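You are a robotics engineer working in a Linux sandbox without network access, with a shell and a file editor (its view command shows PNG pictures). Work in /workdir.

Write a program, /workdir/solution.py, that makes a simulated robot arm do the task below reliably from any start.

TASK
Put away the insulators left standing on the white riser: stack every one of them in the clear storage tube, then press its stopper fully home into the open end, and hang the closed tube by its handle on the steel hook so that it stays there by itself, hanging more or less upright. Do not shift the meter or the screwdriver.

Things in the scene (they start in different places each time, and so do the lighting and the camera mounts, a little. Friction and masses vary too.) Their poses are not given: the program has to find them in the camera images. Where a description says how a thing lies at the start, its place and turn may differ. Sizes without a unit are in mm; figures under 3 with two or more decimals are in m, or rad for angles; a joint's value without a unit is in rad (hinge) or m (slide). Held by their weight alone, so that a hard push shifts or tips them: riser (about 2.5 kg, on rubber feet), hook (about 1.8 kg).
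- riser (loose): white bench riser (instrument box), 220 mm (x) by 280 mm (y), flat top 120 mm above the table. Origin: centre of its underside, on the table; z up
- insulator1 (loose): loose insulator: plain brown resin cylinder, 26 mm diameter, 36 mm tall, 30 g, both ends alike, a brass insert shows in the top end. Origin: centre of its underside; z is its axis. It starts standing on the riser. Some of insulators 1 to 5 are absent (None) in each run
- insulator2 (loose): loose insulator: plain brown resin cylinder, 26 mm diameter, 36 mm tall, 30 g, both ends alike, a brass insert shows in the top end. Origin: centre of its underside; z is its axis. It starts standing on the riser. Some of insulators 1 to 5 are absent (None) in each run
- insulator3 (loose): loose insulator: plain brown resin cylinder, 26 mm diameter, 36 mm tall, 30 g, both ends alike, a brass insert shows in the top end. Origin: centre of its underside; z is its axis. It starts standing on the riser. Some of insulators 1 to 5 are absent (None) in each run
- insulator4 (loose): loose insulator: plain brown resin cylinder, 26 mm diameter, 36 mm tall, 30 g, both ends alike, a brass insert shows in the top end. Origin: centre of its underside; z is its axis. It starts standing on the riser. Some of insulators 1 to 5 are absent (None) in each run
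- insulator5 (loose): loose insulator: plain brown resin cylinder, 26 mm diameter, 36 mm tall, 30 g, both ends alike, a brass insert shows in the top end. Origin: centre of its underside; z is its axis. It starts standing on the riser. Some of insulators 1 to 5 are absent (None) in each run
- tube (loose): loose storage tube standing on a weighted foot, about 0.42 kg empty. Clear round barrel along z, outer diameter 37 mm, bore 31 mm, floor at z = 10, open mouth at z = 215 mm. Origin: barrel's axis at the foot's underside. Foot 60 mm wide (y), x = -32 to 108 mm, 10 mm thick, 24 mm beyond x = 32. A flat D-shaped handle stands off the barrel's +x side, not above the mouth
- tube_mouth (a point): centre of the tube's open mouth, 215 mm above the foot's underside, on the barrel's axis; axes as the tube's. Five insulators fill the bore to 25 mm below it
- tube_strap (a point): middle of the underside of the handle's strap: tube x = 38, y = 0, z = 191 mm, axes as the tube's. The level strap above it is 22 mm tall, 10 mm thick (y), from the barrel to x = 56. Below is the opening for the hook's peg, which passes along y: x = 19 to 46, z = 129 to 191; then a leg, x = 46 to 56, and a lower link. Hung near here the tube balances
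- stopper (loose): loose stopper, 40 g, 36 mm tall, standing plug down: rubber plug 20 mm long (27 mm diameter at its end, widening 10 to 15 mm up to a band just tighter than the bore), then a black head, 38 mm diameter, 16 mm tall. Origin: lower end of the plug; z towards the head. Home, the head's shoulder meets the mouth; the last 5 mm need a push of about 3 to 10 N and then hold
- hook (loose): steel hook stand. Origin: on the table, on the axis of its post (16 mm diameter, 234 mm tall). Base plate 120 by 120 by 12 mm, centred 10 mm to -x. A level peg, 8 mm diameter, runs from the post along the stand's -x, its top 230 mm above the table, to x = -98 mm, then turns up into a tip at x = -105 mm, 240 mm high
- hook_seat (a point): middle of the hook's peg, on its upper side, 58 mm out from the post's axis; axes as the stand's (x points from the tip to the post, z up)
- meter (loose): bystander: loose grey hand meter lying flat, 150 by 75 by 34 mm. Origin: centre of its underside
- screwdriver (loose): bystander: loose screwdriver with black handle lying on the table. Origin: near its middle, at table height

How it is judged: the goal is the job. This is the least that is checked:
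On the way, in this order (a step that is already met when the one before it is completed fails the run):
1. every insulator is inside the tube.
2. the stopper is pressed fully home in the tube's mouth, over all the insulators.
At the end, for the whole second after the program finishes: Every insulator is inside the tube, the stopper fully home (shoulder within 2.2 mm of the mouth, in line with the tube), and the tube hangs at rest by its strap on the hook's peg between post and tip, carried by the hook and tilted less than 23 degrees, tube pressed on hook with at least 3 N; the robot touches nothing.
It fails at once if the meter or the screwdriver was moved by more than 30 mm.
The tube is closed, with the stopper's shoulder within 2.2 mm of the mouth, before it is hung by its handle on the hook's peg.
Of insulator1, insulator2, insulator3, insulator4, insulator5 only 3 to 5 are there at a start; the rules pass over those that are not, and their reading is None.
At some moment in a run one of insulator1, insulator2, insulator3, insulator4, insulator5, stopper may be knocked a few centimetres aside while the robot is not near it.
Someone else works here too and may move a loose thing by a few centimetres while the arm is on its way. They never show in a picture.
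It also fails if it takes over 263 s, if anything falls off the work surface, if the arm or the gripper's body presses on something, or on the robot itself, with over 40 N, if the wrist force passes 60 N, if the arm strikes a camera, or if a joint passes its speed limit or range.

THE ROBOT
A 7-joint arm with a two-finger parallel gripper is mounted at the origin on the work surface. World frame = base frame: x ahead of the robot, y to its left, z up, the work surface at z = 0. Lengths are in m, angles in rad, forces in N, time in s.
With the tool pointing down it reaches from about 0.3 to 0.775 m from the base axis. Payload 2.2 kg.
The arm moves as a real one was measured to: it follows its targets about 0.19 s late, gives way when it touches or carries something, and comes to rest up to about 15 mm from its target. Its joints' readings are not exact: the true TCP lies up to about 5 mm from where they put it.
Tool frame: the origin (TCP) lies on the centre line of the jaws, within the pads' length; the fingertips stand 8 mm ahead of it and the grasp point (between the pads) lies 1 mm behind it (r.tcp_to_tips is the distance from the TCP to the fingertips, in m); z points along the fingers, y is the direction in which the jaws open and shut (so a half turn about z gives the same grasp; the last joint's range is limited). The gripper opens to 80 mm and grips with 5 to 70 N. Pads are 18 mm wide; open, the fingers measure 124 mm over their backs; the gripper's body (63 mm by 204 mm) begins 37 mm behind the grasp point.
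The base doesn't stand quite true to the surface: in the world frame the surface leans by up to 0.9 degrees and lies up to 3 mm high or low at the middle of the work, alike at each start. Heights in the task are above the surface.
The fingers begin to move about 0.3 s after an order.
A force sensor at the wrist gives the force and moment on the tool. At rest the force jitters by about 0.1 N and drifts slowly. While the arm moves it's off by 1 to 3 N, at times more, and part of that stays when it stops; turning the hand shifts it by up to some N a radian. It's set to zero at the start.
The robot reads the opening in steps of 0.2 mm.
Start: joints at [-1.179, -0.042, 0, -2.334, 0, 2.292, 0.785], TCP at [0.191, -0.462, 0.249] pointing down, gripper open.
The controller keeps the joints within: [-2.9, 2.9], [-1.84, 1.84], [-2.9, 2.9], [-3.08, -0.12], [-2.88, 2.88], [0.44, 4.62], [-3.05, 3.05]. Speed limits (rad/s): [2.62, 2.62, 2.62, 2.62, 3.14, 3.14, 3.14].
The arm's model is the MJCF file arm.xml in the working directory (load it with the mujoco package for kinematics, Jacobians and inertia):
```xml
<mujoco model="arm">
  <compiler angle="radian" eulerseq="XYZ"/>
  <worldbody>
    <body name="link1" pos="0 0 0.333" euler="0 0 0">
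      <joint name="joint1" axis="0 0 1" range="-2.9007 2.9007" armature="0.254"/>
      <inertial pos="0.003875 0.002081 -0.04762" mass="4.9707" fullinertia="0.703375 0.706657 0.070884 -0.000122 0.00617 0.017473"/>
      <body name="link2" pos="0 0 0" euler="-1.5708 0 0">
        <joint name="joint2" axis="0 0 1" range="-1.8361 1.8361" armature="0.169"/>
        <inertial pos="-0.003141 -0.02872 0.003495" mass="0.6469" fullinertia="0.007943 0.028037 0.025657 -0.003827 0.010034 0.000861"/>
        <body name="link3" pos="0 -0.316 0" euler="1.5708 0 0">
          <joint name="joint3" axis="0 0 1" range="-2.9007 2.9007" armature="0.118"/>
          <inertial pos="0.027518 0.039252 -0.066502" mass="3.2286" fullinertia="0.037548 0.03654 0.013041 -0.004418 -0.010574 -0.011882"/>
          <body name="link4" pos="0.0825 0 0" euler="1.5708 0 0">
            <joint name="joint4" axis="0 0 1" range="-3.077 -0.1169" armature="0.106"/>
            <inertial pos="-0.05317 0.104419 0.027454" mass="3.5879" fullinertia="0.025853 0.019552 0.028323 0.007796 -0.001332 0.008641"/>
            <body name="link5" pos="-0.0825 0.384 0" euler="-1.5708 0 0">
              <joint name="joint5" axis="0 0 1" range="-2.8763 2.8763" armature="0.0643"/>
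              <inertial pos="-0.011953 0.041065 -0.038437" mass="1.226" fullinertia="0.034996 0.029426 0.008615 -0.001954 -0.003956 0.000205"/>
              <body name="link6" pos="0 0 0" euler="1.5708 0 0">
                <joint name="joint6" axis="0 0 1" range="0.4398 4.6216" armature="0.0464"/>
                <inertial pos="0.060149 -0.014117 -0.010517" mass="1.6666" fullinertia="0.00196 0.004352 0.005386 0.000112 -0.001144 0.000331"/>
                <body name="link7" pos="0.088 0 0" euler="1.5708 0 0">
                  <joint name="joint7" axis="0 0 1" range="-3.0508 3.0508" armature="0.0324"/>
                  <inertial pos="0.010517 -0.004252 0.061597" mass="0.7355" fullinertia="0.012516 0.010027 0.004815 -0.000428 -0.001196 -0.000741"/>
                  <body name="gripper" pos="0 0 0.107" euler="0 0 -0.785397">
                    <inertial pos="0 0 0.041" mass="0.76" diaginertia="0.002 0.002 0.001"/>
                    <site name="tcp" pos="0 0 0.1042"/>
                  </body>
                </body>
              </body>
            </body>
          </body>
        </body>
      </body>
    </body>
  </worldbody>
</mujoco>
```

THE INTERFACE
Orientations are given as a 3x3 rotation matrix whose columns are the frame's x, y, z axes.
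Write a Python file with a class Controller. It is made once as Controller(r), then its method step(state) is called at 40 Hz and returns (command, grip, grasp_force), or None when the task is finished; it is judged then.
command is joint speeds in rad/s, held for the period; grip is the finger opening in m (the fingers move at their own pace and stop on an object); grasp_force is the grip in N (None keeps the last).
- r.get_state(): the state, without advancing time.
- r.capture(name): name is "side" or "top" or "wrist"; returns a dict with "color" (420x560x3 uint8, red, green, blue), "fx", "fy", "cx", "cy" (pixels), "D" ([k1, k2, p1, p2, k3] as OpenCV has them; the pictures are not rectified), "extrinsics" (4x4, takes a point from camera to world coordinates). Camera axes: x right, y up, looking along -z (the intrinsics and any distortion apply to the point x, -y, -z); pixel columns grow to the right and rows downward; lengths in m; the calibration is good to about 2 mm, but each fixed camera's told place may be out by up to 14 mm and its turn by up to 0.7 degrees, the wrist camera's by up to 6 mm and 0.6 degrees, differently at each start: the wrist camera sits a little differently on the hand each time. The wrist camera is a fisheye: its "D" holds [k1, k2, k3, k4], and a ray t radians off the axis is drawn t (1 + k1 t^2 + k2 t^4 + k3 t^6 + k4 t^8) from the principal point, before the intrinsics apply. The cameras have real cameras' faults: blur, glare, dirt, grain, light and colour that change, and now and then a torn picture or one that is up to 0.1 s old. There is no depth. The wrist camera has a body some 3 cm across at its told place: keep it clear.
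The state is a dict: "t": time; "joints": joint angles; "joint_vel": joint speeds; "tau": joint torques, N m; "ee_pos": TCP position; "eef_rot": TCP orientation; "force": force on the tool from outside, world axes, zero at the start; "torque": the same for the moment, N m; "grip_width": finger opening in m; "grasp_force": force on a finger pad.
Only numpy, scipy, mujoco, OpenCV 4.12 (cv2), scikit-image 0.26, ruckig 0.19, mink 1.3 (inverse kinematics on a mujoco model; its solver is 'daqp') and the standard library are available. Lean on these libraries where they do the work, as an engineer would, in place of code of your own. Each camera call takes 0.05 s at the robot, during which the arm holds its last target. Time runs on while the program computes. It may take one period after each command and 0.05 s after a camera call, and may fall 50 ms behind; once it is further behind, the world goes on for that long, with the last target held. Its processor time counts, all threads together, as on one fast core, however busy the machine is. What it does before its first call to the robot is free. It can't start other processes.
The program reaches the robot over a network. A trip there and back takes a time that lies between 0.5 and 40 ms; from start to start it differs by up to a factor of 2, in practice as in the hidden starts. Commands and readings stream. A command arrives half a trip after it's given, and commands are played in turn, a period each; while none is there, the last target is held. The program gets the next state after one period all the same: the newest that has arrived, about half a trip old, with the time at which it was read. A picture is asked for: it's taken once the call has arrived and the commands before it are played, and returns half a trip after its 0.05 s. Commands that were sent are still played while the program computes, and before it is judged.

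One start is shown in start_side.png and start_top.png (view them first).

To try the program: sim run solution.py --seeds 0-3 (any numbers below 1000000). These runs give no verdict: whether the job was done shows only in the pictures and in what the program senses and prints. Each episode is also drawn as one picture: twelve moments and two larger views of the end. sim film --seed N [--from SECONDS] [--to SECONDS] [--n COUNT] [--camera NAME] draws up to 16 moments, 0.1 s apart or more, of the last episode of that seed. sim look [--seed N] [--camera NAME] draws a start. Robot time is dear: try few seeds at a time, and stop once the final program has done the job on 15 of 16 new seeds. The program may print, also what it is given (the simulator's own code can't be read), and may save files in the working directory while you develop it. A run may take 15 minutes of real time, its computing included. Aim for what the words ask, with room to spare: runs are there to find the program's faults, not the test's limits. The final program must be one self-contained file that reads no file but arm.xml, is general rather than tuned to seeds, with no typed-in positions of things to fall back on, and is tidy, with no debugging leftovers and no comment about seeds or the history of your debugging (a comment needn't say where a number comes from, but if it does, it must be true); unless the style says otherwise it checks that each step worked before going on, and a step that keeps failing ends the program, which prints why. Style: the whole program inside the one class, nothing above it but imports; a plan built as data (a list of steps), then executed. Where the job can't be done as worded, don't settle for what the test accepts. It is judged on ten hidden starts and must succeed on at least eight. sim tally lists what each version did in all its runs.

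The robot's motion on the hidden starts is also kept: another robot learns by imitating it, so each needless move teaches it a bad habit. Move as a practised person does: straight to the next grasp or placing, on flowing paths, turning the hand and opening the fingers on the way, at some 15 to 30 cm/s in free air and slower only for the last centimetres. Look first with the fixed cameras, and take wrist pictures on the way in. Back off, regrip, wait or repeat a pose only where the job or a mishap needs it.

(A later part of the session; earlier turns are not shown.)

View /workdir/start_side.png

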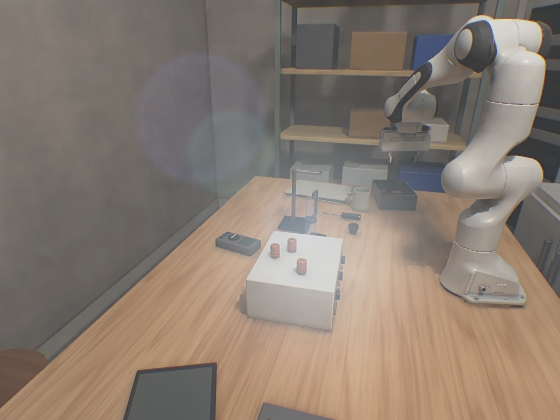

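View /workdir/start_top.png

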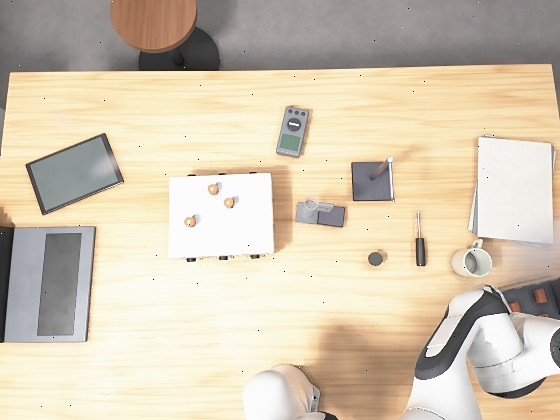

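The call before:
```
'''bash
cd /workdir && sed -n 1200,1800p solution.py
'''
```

```text
    def snap(self, camera="wrist"):
        """A picture on the move. The target is sent ahead first, as it stands still during the call."""
        self.lead = 0.035
        yield
        return self.photo(camera)

    @staticmethod
    def tinted(picture, mix):
        """The picture redrawn in one mix of its colours."""
        if mix not in picture.tints:
            tint = cv2.transform(cv2.log(picture.image + 10), 700 * np.array([mix]))
            picture.tints[mix] = cv2.cvtColor(tint, cv2.COLOR_GRAY2RGB)
        return SimpleNamespace(**{**vars(picture), "image": picture.tints[mix], "tensor": None})

    def best_view(self, picture, kind, p):
        """The picture itself, or its redness for an insulator that is down on the brown table."""
        fallen = kind.endswith("insulator") and p[2] < self.RISER_TOP / 2
        return self.tinted(picture, self.RED_ON_WOOD) if fallen else picture

    @staticmethod
    def project(picture, points):
        local = (points - picture.p) @ picture.R
        flat, depth, D = local[..., :2] * [1, -1], -local[..., 2], picture.D
        radius = np.hypot(flat[..., 0], flat[..., 1]) + 1e-12
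        if picture.camera == "wrist":
            t = np.arctan2(radius, depth)
            drawn = t * np.polyval([*D[::-1], 1], t * t)
        else:
            t = np.minimum(radius / depth, 1.0)
            drawn = t * np.polyval([D[4], D[1], D[0], 1], t * t)
        return picture.centre + picture.focal * flat * (drawn / radius)[..., None]

    def project_with_slopes(self, picture, points):
        pixels = self.project(picture, points[:, None] + np.vstack([np.zeros(3), 1e-4 * np.eye(3)]))
        return pixels[:, 0], (pixels[:, 1:] - pixels[:, :1]).transpose(0, 2, 1) / 1e-4

    @staticmethod
    def sample(image, pixels):
        """The image at an (n, m, 2) array of pixel positions."""
        return cv2.remap(image, pixels.astype(np.float32), None, cv2.INTER_LINEAR, borderMode=cv2.BORDER_REPLICATE)

    # ------------------------------------------------------------------ outlines

    def solids(self, picture, skip=None):
        """Everything that may hide a thing, as convex solids (face normals, offsets)."""
        bodies = [(thing.kind, *self.pose(name)) for name, thing in self.things.items() if name != skip]
        if picture.camera == "wrist":
            R, p = picture.hand
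            bodies += [("palm", R, p)]
            bodies += [("finger", R * [side, side, 1], p + side * picture.opening / 2 * R[:, 1]) for side in (1, -1)]
            if self.held and skip != "held":
                bodies += [(self.held, *self.held_pose(R, p))]
        else:
            bodies += [("body", *self.hand())]
            joints = self.data.xpos[[self.model.body(f"link{i}").id for i in (2, 4, 6, 7)]]
            bodies += [("link", np.eye(3), place) for a, b in zip(joints, joints[1:]) for place in np.linspace(a, b, 4)]
        return [solid for body in bodies for solid in self.placed(*body)]

    def placed(self, kind, R, p):
        return [(faces @ R.T, offsets + faces @ (p @ R)) for faces, offsets in self.shapes[kind].solids]

    @staticmethod
    def hidden(eye, points, solids):
        """For each point, whether a solid lies between it and the eye."""
        if not solids or not len(points):
            return np.zeros(len(points), bool)
        faces, offsets = np.vstack([s[0] for s in solids]), np.concatenate([s[1] for s in solids])
        first = np.cumsum([0] + [len(s[1]) for s in solids[:-1]])
        rate = (points - eye) @ faces.T + 1e-12
        crossing = (offsets - faces @ eye) / rate
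        enters = np.maximum.reduceat(np.where(rate < 0, crossing, 0), first, axis=1)
        leaves = np.minimum.reduceat(np.where(rate > 0, crossing, 1), first, axis=1)
        return (np.maximum(enters, 0) < np.minimum(leaves, 1)).any(1)

    def outline(self, picture, shape, R, p, solids):
        """The visible samples of a shape's silhouette, in its own frame."""
        eye, edges = (picture.p - p) @ R, shape.edges
        view = eye - edges[:, :3]
        keep = (view * edges[:, 6:9]).sum(1) * (view * edges[:, 9:]).sum(1) <= 0
        edges, view = edges[keep], view[keep] / np.linalg.norm(view[keep], axis=1)[:, None]
        points, steps, rim = edges[:, :3], edges[:, 3:6], ~edges[:, 9:].any(1)
        out = np.cross(view, steps)
        out *= (np.sign((out * (edges[:, 6:9] + edges[:, 9:])).sum(1)) / (np.linalg.norm(out, axis=1) + 1e-12))[:, None]
        beside = points + np.where(rim[:, None], 0.002 * view, 0.0008 * out - 0.003 * view)
        own = ~self.hidden(eye, beside, shape.solids)
        world = (points + 0.001 * (out + view)) @ R.T + p
        pixels = self.project(picture, world)
        keep = own & ~self.hidden(picture.p, world, solids)
        keep &= np.all((pixels > 6) & (pixels < np.array(picture.image.shape[1::-1]) - 6), axis=1)
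        if picture.camera == "wrist":
            keep &= np.linalg.norm(pixels - picture.centre, axis=1) < 215
        return SimpleNamespace(points=points[keep], steps=steps[keep], out=out[keep], rim=rim[keep],
                               share=keep.sum() / max(own.sum(), 1))

    def draw(self, picture, outline, R, p):
        """Pixel, outward normal, pixels per metre of movement and length of each outline sample."""
        pixels, slopes = self.project_with_slopes(picture, outline.points @ R.T + p)
        along = np.einsum("nij,nj->ni", slopes, outline.steps @ R.T)
        length = np.linalg.norm(along, axis=1) + 1e-9
        normals = along[:, ::-1] * [1, -1] / length[:, None]
        g = np.einsum("ni,nij->nj", normals, slopes)
        sign = np.sign((g * (outline.out @ R.T)).sum(1))[:, None]
        return pixels, normals * sign, g * sign, length

    def find_edges(self, picture, pixels, normals, rim, spread):
        """Offset along each normal to the likeliest edge (on the rim, pale line), and its strength."""
        reach = np.ceil(2.5 * spread) + 1.5
        k = np.arange(-reach, reach + 0.1, 0.5)
        line = pixels[:, None] + k[:, None] * normals[:, None]
        along = 0.8 * normals[:, None, ::-1] * [1, -1]
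        profile = sum(self.sample(picture.image, line + a * along) for a in (-1, 0, 1)) / 3
        slope = profile[:, 4:-2] - profile[:, 2:-4] + 0.5 * (profile[:, 5:-1] - profile[:, 1:-5])
        strength = np.sqrt((slope * slope).mean(2)) / 2
        blue = profile[rim][..., 2]
        left, right = blue[:, :-6], blue[:, 6:]
        strength[rim] = 1.5 * np.maximum(0, blue[:, 3:-3] - np.maximum(left, right) / 2 - (left + right) / 4)
        k, middle = k[4:-4], strength[:, 1:-1]
        peak = (middle >= strength[:, 2:]) & (middle > strength[:, :-2])
        i = np.arange(len(pixels))
        j = np.argmax(peak * middle / (middle + 25) * np.exp(-0.5 * (k / spread) ** 2), axis=1)
        a, b, c = strength[i, j], strength[i, j + 1], strength[i, j + 2]
        offsets = k[j] + 0.5 * np.clip(0.5 * (a - c) / np.minimum(a - 2 * b + c, -1e-6), -0.5, 0.5)
        return offsets, peak[i, j] * b * b / (b * b + (7.0 / picture.blur) ** 2)

    def align(self, picture, shape, R, p, sigma, solids, pivot=None, spreads=(3, 2, 1.4, 1, 0.8)):
        """Pulls a shape's outline on to the picture's edges. sigma limits shift and turn."""
        outline = self.outline(picture, shape, R, p, solids) if solids is not None else shape
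        if len(outline.points) < 10:
            return None
        stiffness, moved = np.diag(1 / np.square([*sigma, 0.3])), np.zeros(7)
        pivot = p if pivot is None else pivot
        R0, p0 = R, p
        for spread in spreads:
            pixels, normals, g, length = self.draw(picture, outline, R, p)
            swell = (self.x[self.SWELL[0]] * (picture.camera == "wrist") + moved[6]) * ~outline.rim
            pixels = pixels + normals * swell[:, None]
            offsets, strength = self.find_edges(picture, pixels, normals, outline.rim, spread)
            size = np.minimum(length, 6) / 6
            weights = size * strength / (1 + (offsets / (0.7 * spread)) ** 2)
            J = np.c_[g, np.cross(outline.points @ R.T + p - pivot - moved[:3], g), ~outline.rim]
            change = np.linalg.solve(J.T * weights @ J / 0.4 ** 2 + stiffness,
                                     J.T @ (weights * offsets) / 0.4 ** 2 - stiffness @ moved)
            moved += change
            turn = self.rotation(moved[3:6])
            R, p = turn @ R0, pivot + moved[:3] + turn @ (p0 - pivot)
        misses = offsets - J @ change
        fit = size * strength * np.exp(-0.5 * (misses / (0.6 * np.sqrt(picture.blur))) ** 2)
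        return SimpleNamespace(R=R, p=p, points=outline.points, rim=outline.rim, normals=normals, misses=misses,
                               pixels=pixels + normals * offsets[:, None], weights=weights, fit=fit, size=size,
                               quality=fit.sum() / size.sum(), length=6 * size.sum(), share=outline.share, way=0)

    @staticmethod
    def evidence(match):
        """Length of edge that a match explains, less what it misses. Shared edges count once."""
        apart = match.pixels[:, None] - match.pixels
        across = np.abs(np.einsum("ijk,ik->ij", apart, match.normals))
        same = (across < 1.0) & (np.linalg.norm(apart, axis=2) < 3) & (np.abs(match.normals @ match.normals.T) > 0.9)
        shared = same & (np.abs(match.points[:, None, 2] - match.points[:, 2]) > 0.04)
        return 6 * np.sum(match.fit / (1 + shared.any(1)) - 0.3 * match.size)

    def scan(self, picture, outline, R, p, shifts):
        """How well an outline lies on edges at each of many shifts."""
        if picture.tensor is None:
            gx, gy = (cv2.Sobel(picture.image, cv2.CV_32F, *d, scale=1 / 8) for d in ((1, 0), (0, 1)))
            mean = np.full((1, 3), 1 / 3, np.float32)
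            tensor = cv2.merge([cv2.transform(product, mean) for product in (gx * gx, gx * gy, gy * gy)])
            picture.tensor = cv2.GaussianBlur(tensor / (tensor[..., :1] + tensor[..., 2:] + 50), (0, 0), 1.1)
        _, normals, _, length = self.draw(picture, outline, R, p)
        few = np.unique(np.linspace(0, len(length) - 1, 60).astype(int))
        (nx, ny), size = normals[few].T, np.minimum(length[few], 4)
        tensor = self.sample(picture.tensor, self.project(picture, outline.points[few] @ R.T + p + shifts[:, None]))
        basis = np.c_[nx * nx - 0.5 * ny * ny, 3 * nx * ny, ny * ny - 0.5 * nx * nx]
        return np.einsum("snk,nk->s", tensor, basis * size[:, None]) / size.sum()

    @staticmethod
    def grid(half_x, half_y, step):
        x, y = np.meshgrid(np.arange(-half_x, half_x + 1e-6, step), np.arange(-half_y, half_y + 1e-6, step))
        return np.c_[x.ravel(), y.ravel(), np.zeros(x.size)]

    @staticmethod
    def peaks(places, scores, count, apart):
        """Indices of the best scores whose places lie apart from each other."""
        scores, found = scores.copy(), []
        while len(found) < count and np.isfinite(scores).any():
            found.append(np.argmax(scores))
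            scores[np.linalg.norm(places - places[found[-1]], axis=1) < apart] = -np.inf
        return found

    # ------------------------------------------------------------------ seeing things

    def look(self, names, wanted=None, until=0.0):
        picture = yield from self.snap()
        return (yield from self.see(picture, names, wanted, until))

    def see(self, picture, names, wanted=None, until=0.0):
        """Updates the named things from a picture and returns those that were seen.

        Those that stand where expected go in first, so that one that was moved is not taken for
        an error of the camera. If a time is given, only the wanted thing is sought after it.
        """
        matches = {}
        for name in names:
            if name in self.things and (name == wanted or not 0 < until < self.now):
                yield from self.breathe()
                match = yield from self.recognise(picture, name, name == wanted)
                if match:
                    matches[name] = match

        def disagreement(name):
            return np.average(np.abs(self.linearise(picture, name, matches[name])[0]), weights=matches[name].weights)

        seen = []
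        for name in sorted(matches, key=disagreement):
            thing, match = self.things[name], matches[name]
            if match.way or not self.absorb(picture, name, match, 24.0):
                if not self.convincing(match, thing.kind, 0.04 if name == wanted or match.way else 0.1):
                    continue
                self.displace(picture, name, match, matches)
            thing.pinned |= picture.sharp and np.linalg.norm((match.p - picture.p)[:2]) < 0.1
            seen.append(name)
        return seen

    def recognise(self, picture, name, wanted):
        """A thing's match where it was or, if that place is in view and empty, anywhere near."""
        thing, solids = self.things[name], self.solids(picture, name)
        starts, leeway = [self.pose(name)], 0.0
        match = self.fit(picture, thing.kind, *starts[0], solids)
        if not match or match.share < (0.35 if wanted else 0.6) or (match.length < 30 and not wanted):
            return None
        if not self.convincing(match, thing.kind, 0.1 if wanted or not self.settled(name) else 0.0):
            if thing.kind not in self.PIECES:
                reach = 0.064
            else:
                reach = 0.112 if match.share > 0.7 and not self.convincing(match, thing.kind) else 0.016
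            found = yield from self.search(picture, name, solids, reach)
            if found and found.quality > match.quality + 0.06:
                match = found
                starts.append((found.R, found.p))
            elif thing.kind == "tube" and self.settled(name):       # faint, but nothing near fits better
                leeway = 0.08
        if picture.camera == "wrist" and not self.settled(name):
            match = yield from self.vote(picture, name, match, starts, solids)
        return match if self.convincing(match, thing.kind, -leeway) else None

    def vote(self, picture, name, match, starts, solids):
        """Lets a picture vote on which way round a thing stands; a sharp one counts for more.

        Returns the match for the way that leads, if this picture agrees with it.
        """
        thing = self.things[name]
        scores, matches = np.zeros(len(thing.votes)), [match] * len(thing.votes)
        scores[0] = self.evidence(match)
        for start in starts:
            for way, (R, p) in list(enumerate(self.lookalikes(name, *start)))[1:]:
                yield from self.breathe()
                other = self.fit(picture, name, R, p, solids)
                if other and (score := self.evidence(other)) > scores[way]:
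                    scores[way], matches[way] = score, other
        best = np.argmax(scores)
        if not self.convincing(matches[best], name, 0.04):
            return match
        thing.votes += scores / picture.blur ** 2
< truncated lines 263-281 >
...ure, name, match)
        thing.votes, thing.pinned = np.roll(thing.votes, -match.way), False
        if name == "riser":
            R_new, p_new = self.pose(name)
            for other in [n for n in self.insulators() if n not in matched and self.pose(n)[1][2] > self.RISER_TOP / 2]:
                place = p_new + R_new @ R.T @ (self.pose(other)[1] - p)
                self.reset(self.things[other].index[:2], place[:2], [0.01, 0.01])

    def fit(self, picture, kind, R, p, solids, far=False):
        """Matches a thing near a pose. From far off, its outline is drawn anew halfway."""
        shape, sigma = self.shapes[kind], [0.008, 0.008, 0.004, 0.008, 0.008, 0.001 if kind in self.ROUND else 0.1]
        view = self.best_view(picture, kind, p)
        match = self.align(view, shape, R, p, sigma, solids, spreads=(3, 2.5, 2) if far else (3, 2, 1.4, 1, 0.8))
        if far and match:
            support = p[2] - self.stand(*p[:2], 0.0)[1][2]
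            R, p = self.stand(*match.p[:2], np.arctan2(match.R[1, 0], match.R[0, 0]), support)
            match = self.align(view, shape, R, p, sigma, solids, spreads=(2, 1.4, 1, 0.8))
        if match and kind in self.PIECES:
            match.quality *= self.right_colour(picture, kind, match, on_wood=view is not picture)
        return match

    def right_colour(self, picture, kind, match, on_wood):
        """Whether a match has the piece's colour, rather than that of a shadow or a black part."""
        depth = max(2.0, 0.3 * np.linalg.norm(match.pixels.std(0)))
        bands = np.array([match.pixels - depth * match.normals, match.pixels + 2.5 * match.normals])
        inside, outside = np.log(self.sample(picture.image, bands) + 10)
        colour = np.median(inside, axis=0)
        contrast = colour - np.median(outside, axis=0)
        if kind == "stopper":
            return contrast[0] < (-0.6 if picture.camera == "top" else -0.25) or contrast @ self.GREY_ON_WOOD > 0.1
        if on_wood:
            warm = colour[0] - colour[2] > 0.2 and contrast[0] - contrast[2] > -0.04
            return warm and np.percentile((inside - outside) @ self.RED_ON_WOOD, 15) > 0.025
        red_of_shadow = np.clip(0.03 - 0.2 * contrast[1], 0.04, 0.11 if picture.camera == "top" else 0.05)
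        return contrast @ self.RED_ON_WHITE > red_of_shadow

    def convincing(self, match, kind, margin=0.0):
        return match is not None and match.quality > (0.58 if kind in self.PIECES else 0.42) + margin

    def search(self, picture, name, solids, reach):
        """The best match for a thing within reach of where it was."""
        kind = self.things[name].kind
        R, p = self.pose(name)
        shifts = self.grid(reach, reach, 0.004)
        others = [self.pose(other)[1] for other in self.insulators() if other != name and kind.endswith("insulator")]
        for other in others:
            shifts = shifts[np.linalg.norm(p + shifts - other, axis=1) > 0.022]
        if kind in self.PIECES:
            shifts = shifts[self.over_riser(p + shifts) == self.over_riser(p)]
            shifts = shifts[~self.hidden(picture.p, p + shifts + [0, 0, 0.02], solids)]
        starts = []
        for turn in [0.0] if kind in self.ROUND else [0.0, -0.12, 0.12, -0.24, 0.24]:
            turned = R @ self.rotation([0, 0, turn])
            outline = self.outline(picture, self.shapes[kind], turned, p, [])
            if len(outline.points) >= 10 and len(shifts):
                scores = self.scan(self.best_view(picture, kind, p), outline, turned, p, shifts)
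                starts += [(scores[i], turned, p + shifts[i]) for i in self.peaks(shifts, scores, 4, 0.015)]
            yield from self.breathe()
        matches = []
        for _, turned, place in sorted(starts, key=lambda start: -start[0])[:4]:
            match = self.fit(picture, kind, turned, place, solids)
            in_view = match and match.share > (0.6 if kind in self.PIECES else 0.35)
            if in_view and not self.covers(picture, match, others):
                matches.append(match)
                if self.convincing(match, kind, 0.2):
                    break
            yield from self.breathe()
        return max(matches, key=lambda match: match.quality, default=None)

    def covers(self, picture, match, places):
        """Whether a matched insulator is drawn over one that stands at any of the places."""
        own, *others = self.project(picture, np.array([match.p, *places]) + [0, 0, 0.018])
        return any(np.linalg.norm(other - own) < 1.3 * np.linalg.norm(match.pixels.std(0)) for other in others)

    def over_riser(self, points):
        R, p = self.pose("riser")
        return np.all(np.abs((points - p) @ R)[..., :2] < np.array(self.FACES["riser"].size) / 2, axis=-1)

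    def see_pads(self, picture, search=False):
        """Locates the wrist camera on the hand from the outline of the black pads."""
        lines = [((8.75, 2, 6.3), (8.75, 7, 6.3), (1, 0, 1)), ((-8.75, 2, -8.3), (-8.75, 6, -8.3), (-1, 0, -1))]
        if not self.held:
            lines += [((7.5, 0, 6.3), (4, 0, 6.3), (0, -1, 0)), ((-8.75, 0, -3.5), (-8.75, 0, -7), (0, -1, 0))]
        else:
            lines = lines[:1] * 2
        rows = np.array([np.r_[(np.add(a, u * np.subtract(b, a)) / 1000 + [0, picture.opening / 2, 0]) * flip,
                               np.subtract(b, a) / 3000 * flip, np.multiply(out, flip)]
                         for a, b, out in lines for u in np.linspace(0, 1, 5) for flip in ([1, 1, 1], [1, -1, 1])])
        pads = SimpleNamespace(points=rows[:, :3], steps=rows[:, 3:6], out=rows[:, 6:],
                               rim=np.zeros(len(rows), bool), share=1.0)
        R, p = picture.hand
        if search:
            shifts = np.vstack([self.grid(0.008, 0.008, 0.001) + [0, 0, z] for z in (-0.004, 0, 0.004)]) @ R.T
            pixels = self.project(picture, pads.points @ R.T + p + shifts[:, None])
            normals = self.draw(picture, pads, R, p)[1]
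            outside, inside = (self.sample(picture.image, pixels + side * normals)[..., 0] for side in (1.5, -1.5))
            p = p + shifts[np.argmax(np.log((outside + 20) / (inside + 20)).sum(1))]
        match = self.align(picture, pads, R, p, [0.003 if search else 0.001] * 3 + [0.004] * 3, None,
                           spreads=(1.2, 1, 0.8))
        return match.quality > 0.55 and self.absorb(picture, "pads", match, 40.0)

    def see_held(self, picture):
        """Measures how the piece sits between the fingers."""
        R, p = self.held_pose(*picture.hand)
        match = self.align(picture, self.shapes[self.held], R, p, [0.002] * 3 + [0.005] * 3,
                           self.solids(picture, "held"), spreads=(2, 1.4, 1, 0.8))
        if match and match.quality > 0.5:
            self.absorb(picture, "held", match, 25.0)

    def from_above(self, picture, height, mix):
        """Places on a grid over the arm's reach, and a mix of the colour seen at each."""
        x, y = np.meshgrid(np.arange(0.15, 0.95, self.CELL), np.arange(-0.7, 0.7, self.CELL))
        colour = self.sample(picture.image, self.project(picture, np.dstack([x, y, 0 * x + height])))
        return np.c_[x.ravel(), y.ravel()], np.log(colour + 10) @ np.float32(mix)

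    def vacant(self, places):
        """Which places are within reach and not taken by a known thing."""
        free = (np.linalg.norm(places, axis=1) < 0.87) & (places[:, 0] > 0.25)
        for name in self.FACES.keys() & self.things.keys():
            (R, p), face = self.pose(name), self.FACES[name]
            local = (places - p[:2]) @ R[:2, :2] - [face.middle, 0]
            free &= np.any(np.abs(local) > np.add(face.size, 0.02) / 2, axis=1)
        return free

    def find(self, picture, name):
        """Looks for a thing anywhere within reach in a top picture, and adds it if it is there."""
        solids, found = self.solids(picture), []
        for standing_out, R, p in self.candidates(picture, name):
            base = self.align(self.tinted(picture, self.GREY_ON_WOOD), self.shapes[f"{name} base"], R, p,
                              [0.004, 0.004, 0.001, 0.001, 0.001, 0.05], solids, spreads=(2, 1.4, 1))
            for start in [(R, p), (base.R, base.p)] if base else []:
                for pose in self.lookalikes(name, *start):
                    if match := self.fit(picture, name, *pose, solids):
                        found.append((self.likelihood(picture, name, match) + 60 * standing_out, match))
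        best = max(found, key=lambda pair: pair[0], default=(0.0, None))[1]
        if not self.convincing(best, name, -0.15):
            return False
        self.add_thing(name, name, *best.p[:2], np.arctan2(best.R[1, 0], best.R[0, 0]))
        return self.absorb(picture, name, best)

    def candidates(self, picture, name):
        """Poses at which a thing's plainest face stands out on all four sides, the best rated 1."""
        face = self.FACES[name]
        places, shade = self.from_above(picture, face.height,
                                        self.WHITE_ON_WOOD if name == "riser" else self.GREY_ON_WOOD)
        yaws = [0.0] if name == "stopper" else np.arange(0, np.pi / (1 + (face.ways == 4)), 0.13)
        stencils = np.array([self.stencil(face.size, yaw, name == "stopper") for yaw in yaws])
        padded = np.pad(shade, stencils.shape[-1] // 2, mode="edge")
        patches = np.lib.stride_tricks.sliding_window_view(padded, stencils.shape[-2:])
        scores = np.array([cv2.matchTemplate(padded, sides.sum(0), cv2.TM_CCORR).ravel() for sides in stencils])
        rated = []
        for i in self.peaks(places, np.where(self.vacant(places), scores.max(0), -np.inf), 15, 0.04):
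            k = scores[:, i].argmax()
            sides = (stencils[k] * patches[np.unravel_index(i, shade.shape)]).sum((1, 2))
            R, p = self.stand(*places[i], yaws[k])
            rated.append((sides.min() + 0.1 * sides.mean(), R, p - face.middle * R[:, 0]))
        rated.sort(key=lambda candidate: -candidate[0])
        return [(rating / rated[0][0], R, p) for rating, R, p in rated[:3] if rating > 0.35 * rated[0][0]]

    def find_clutter(self, picture):
        """Notes whatever is not the colour of the table: it is best kept out from under the hand."""
        places, grey = self.from_above(picture, 0.02, self.GREY_ON_WOOD)
        grey = cv2.blur(grey, (3, 3)).ravel()
        self.clutter = places[grey > 0.4 * np.median(grey[self.vacant(places)])]

    def likelihood(self, picture, name, match):
        """Ranks matches in the top picture, where a peg or a handle is only a few pixels wide."""
        hint = 0.0
        if name == "hook":          # a peg that points towards the robot
            hint = 40 * match.R[:2, 0] @ match.p[:2] / np.linalg.norm(match.p[:2])
        if name == "tube":          # a foot whose thick end is the darker
            ends = self.grid(0.02, 0.02, 0.005) + np.array([[[0, 0, 0.01]], [[0.076, 0, 0.024]]])
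            colour = self.sample(picture.image, self.project(picture, ends @ match.R.T + match.p))
            thin, thick = np.median(colour, axis=(1, 2))
            hint = 20 * np.tanh(5 * np.log((thin + 10) / (thick + 10)))
        if name == "meter":         # a green display
            face = self.grid(0.06, 0.025, 0.005) + [0, 0, 0.034]
            colour = np.log(self.sample(picture.image, self.project(picture, face[None] @ match.R.T + match.p)) + 10)
            green = colour[0] @ [-0.5, 1, -0.5]
            hint = 60 * np.tanh(10 * (np.percentile(green, 85) - np.median(green)))
        return self.evidence(match) + hint

    def lookalikes(self, name, R, p):
        """The poses, this one first, in which a thing's plainest face looks the same."""
        face = self.FACES[name]
        turned = [R @ self.rotation([0, 0, 2 * np.pi * k / face.ways]) for k in range(face.ways)]
        return [(T, p + face.middle * (R - T)[:, 0]) for T in turned]

    def stencil(self, size, yaw, round_):
        """For each side of a face, a filter that compares a band just inside it with one just outside."""
        half = int(np.hypot(*size) / 2 / self.CELL) + 4
        x, y = np.meshgrid(*[np.arange(-half, half + 1) * self.CELL] * 2)
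        along, across = x * np.cos(yaw) + y * np.sin(yaw), y * np.cos(yaw) - x * np.sin(yaw)
        beyond = np.array([along - size[0] / 2, -along - size[0] / 2, across - size[1] / 2, -across - size[1] / 2])
        outside = np.hypot(x, y) - size[0] / 2 if round_ else beyond.max(0)
        inner, outer = ((beyond == beyond.max(0)) * np.exp(-0.5 * ((outside - band) / 0.004) ** 2)
                        for band in (-0.007, 0.007))
        return np.float32(inner / inner.sum((1, 2), keepdims=True) - outer / outer.sum((1, 2), keepdims=True))

    def find_insulators(self, picture, fallen=False):
        """Adds the unknown insulators that stand on the riser; if fallen, also lying or around it."""
        ways = [("insulator", 0.0)] + [("lying insulator", yaw) for yaw in np.arange(8 * fallen) * np.pi / 8]
        for support in (0.0, self.RISER_TOP)[not fallen:]:
            for place in self.red_spots(picture, support, 3 if fallen else 8):
                solids = self.solids(picture)
                matches = [(self.fit(picture, kind, *self.stand(*place[:2], yaw, support), solids, far=True), kind)
                           for kind, yaw in ways]
                match, kind = max(matches, key=lambda m: m[0].quality if m[0] else 0.0)
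                if not self.convincing(match, kind) or match.share < 0.6 or self.over_riser(match.p) != (support > 0):
                    continue
                if not self.covers(picture, match, [self.pose(other)[1] for other in self.insulators()]):
                    name = f"insulator {next(self.numbers)}"
                    self.add_thing(name, kind, *match.p[:2], np.arctan2(match.R[1, 0], match.R[0, 0]), support)
                    self.absorb(picture, name, match)

    def red_spots(self, picture, support, count):
        """The places in view that are reddest against their surroundings, on the riser or around it."""
        R, p = self.pose("riser")
        places = (self.grid(0.102, 0.132, 0.003) if support else self.grid(0.3, 0.336, 0.006)) @ R.T + p
        places = places[self.over_riser(places) == (support > 0)] + (support + 0.018) * R[:, 2]
        angle = np.arange(8) * np.pi / 4
        ring = np.c_[np.cos(angle), np.sin(angle), np.cos(4 * angle)]
        image = self.tinted(picture, self.RED_ON_WHITE if support else self.RED_ON_WOOD).image[..., 0]
        inner, outer = (self.sample(image, self.project(picture, places[:, None] + ring * size))
                        for size in ([0.009, 0.009, 0.014], [0.028, 0.028, 0.0]))
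        redness = (inner.mean(1) + inner.min(1)) / 2 - np.median(outer, axis=1)
        red = np.flatnonzero(redness > 20)
        red = red[~self.hidden(picture.p, places[red], self.solids(picture))]
        return places[red[self.peaks(places[red], redness[red], count, 0.026)]]
```

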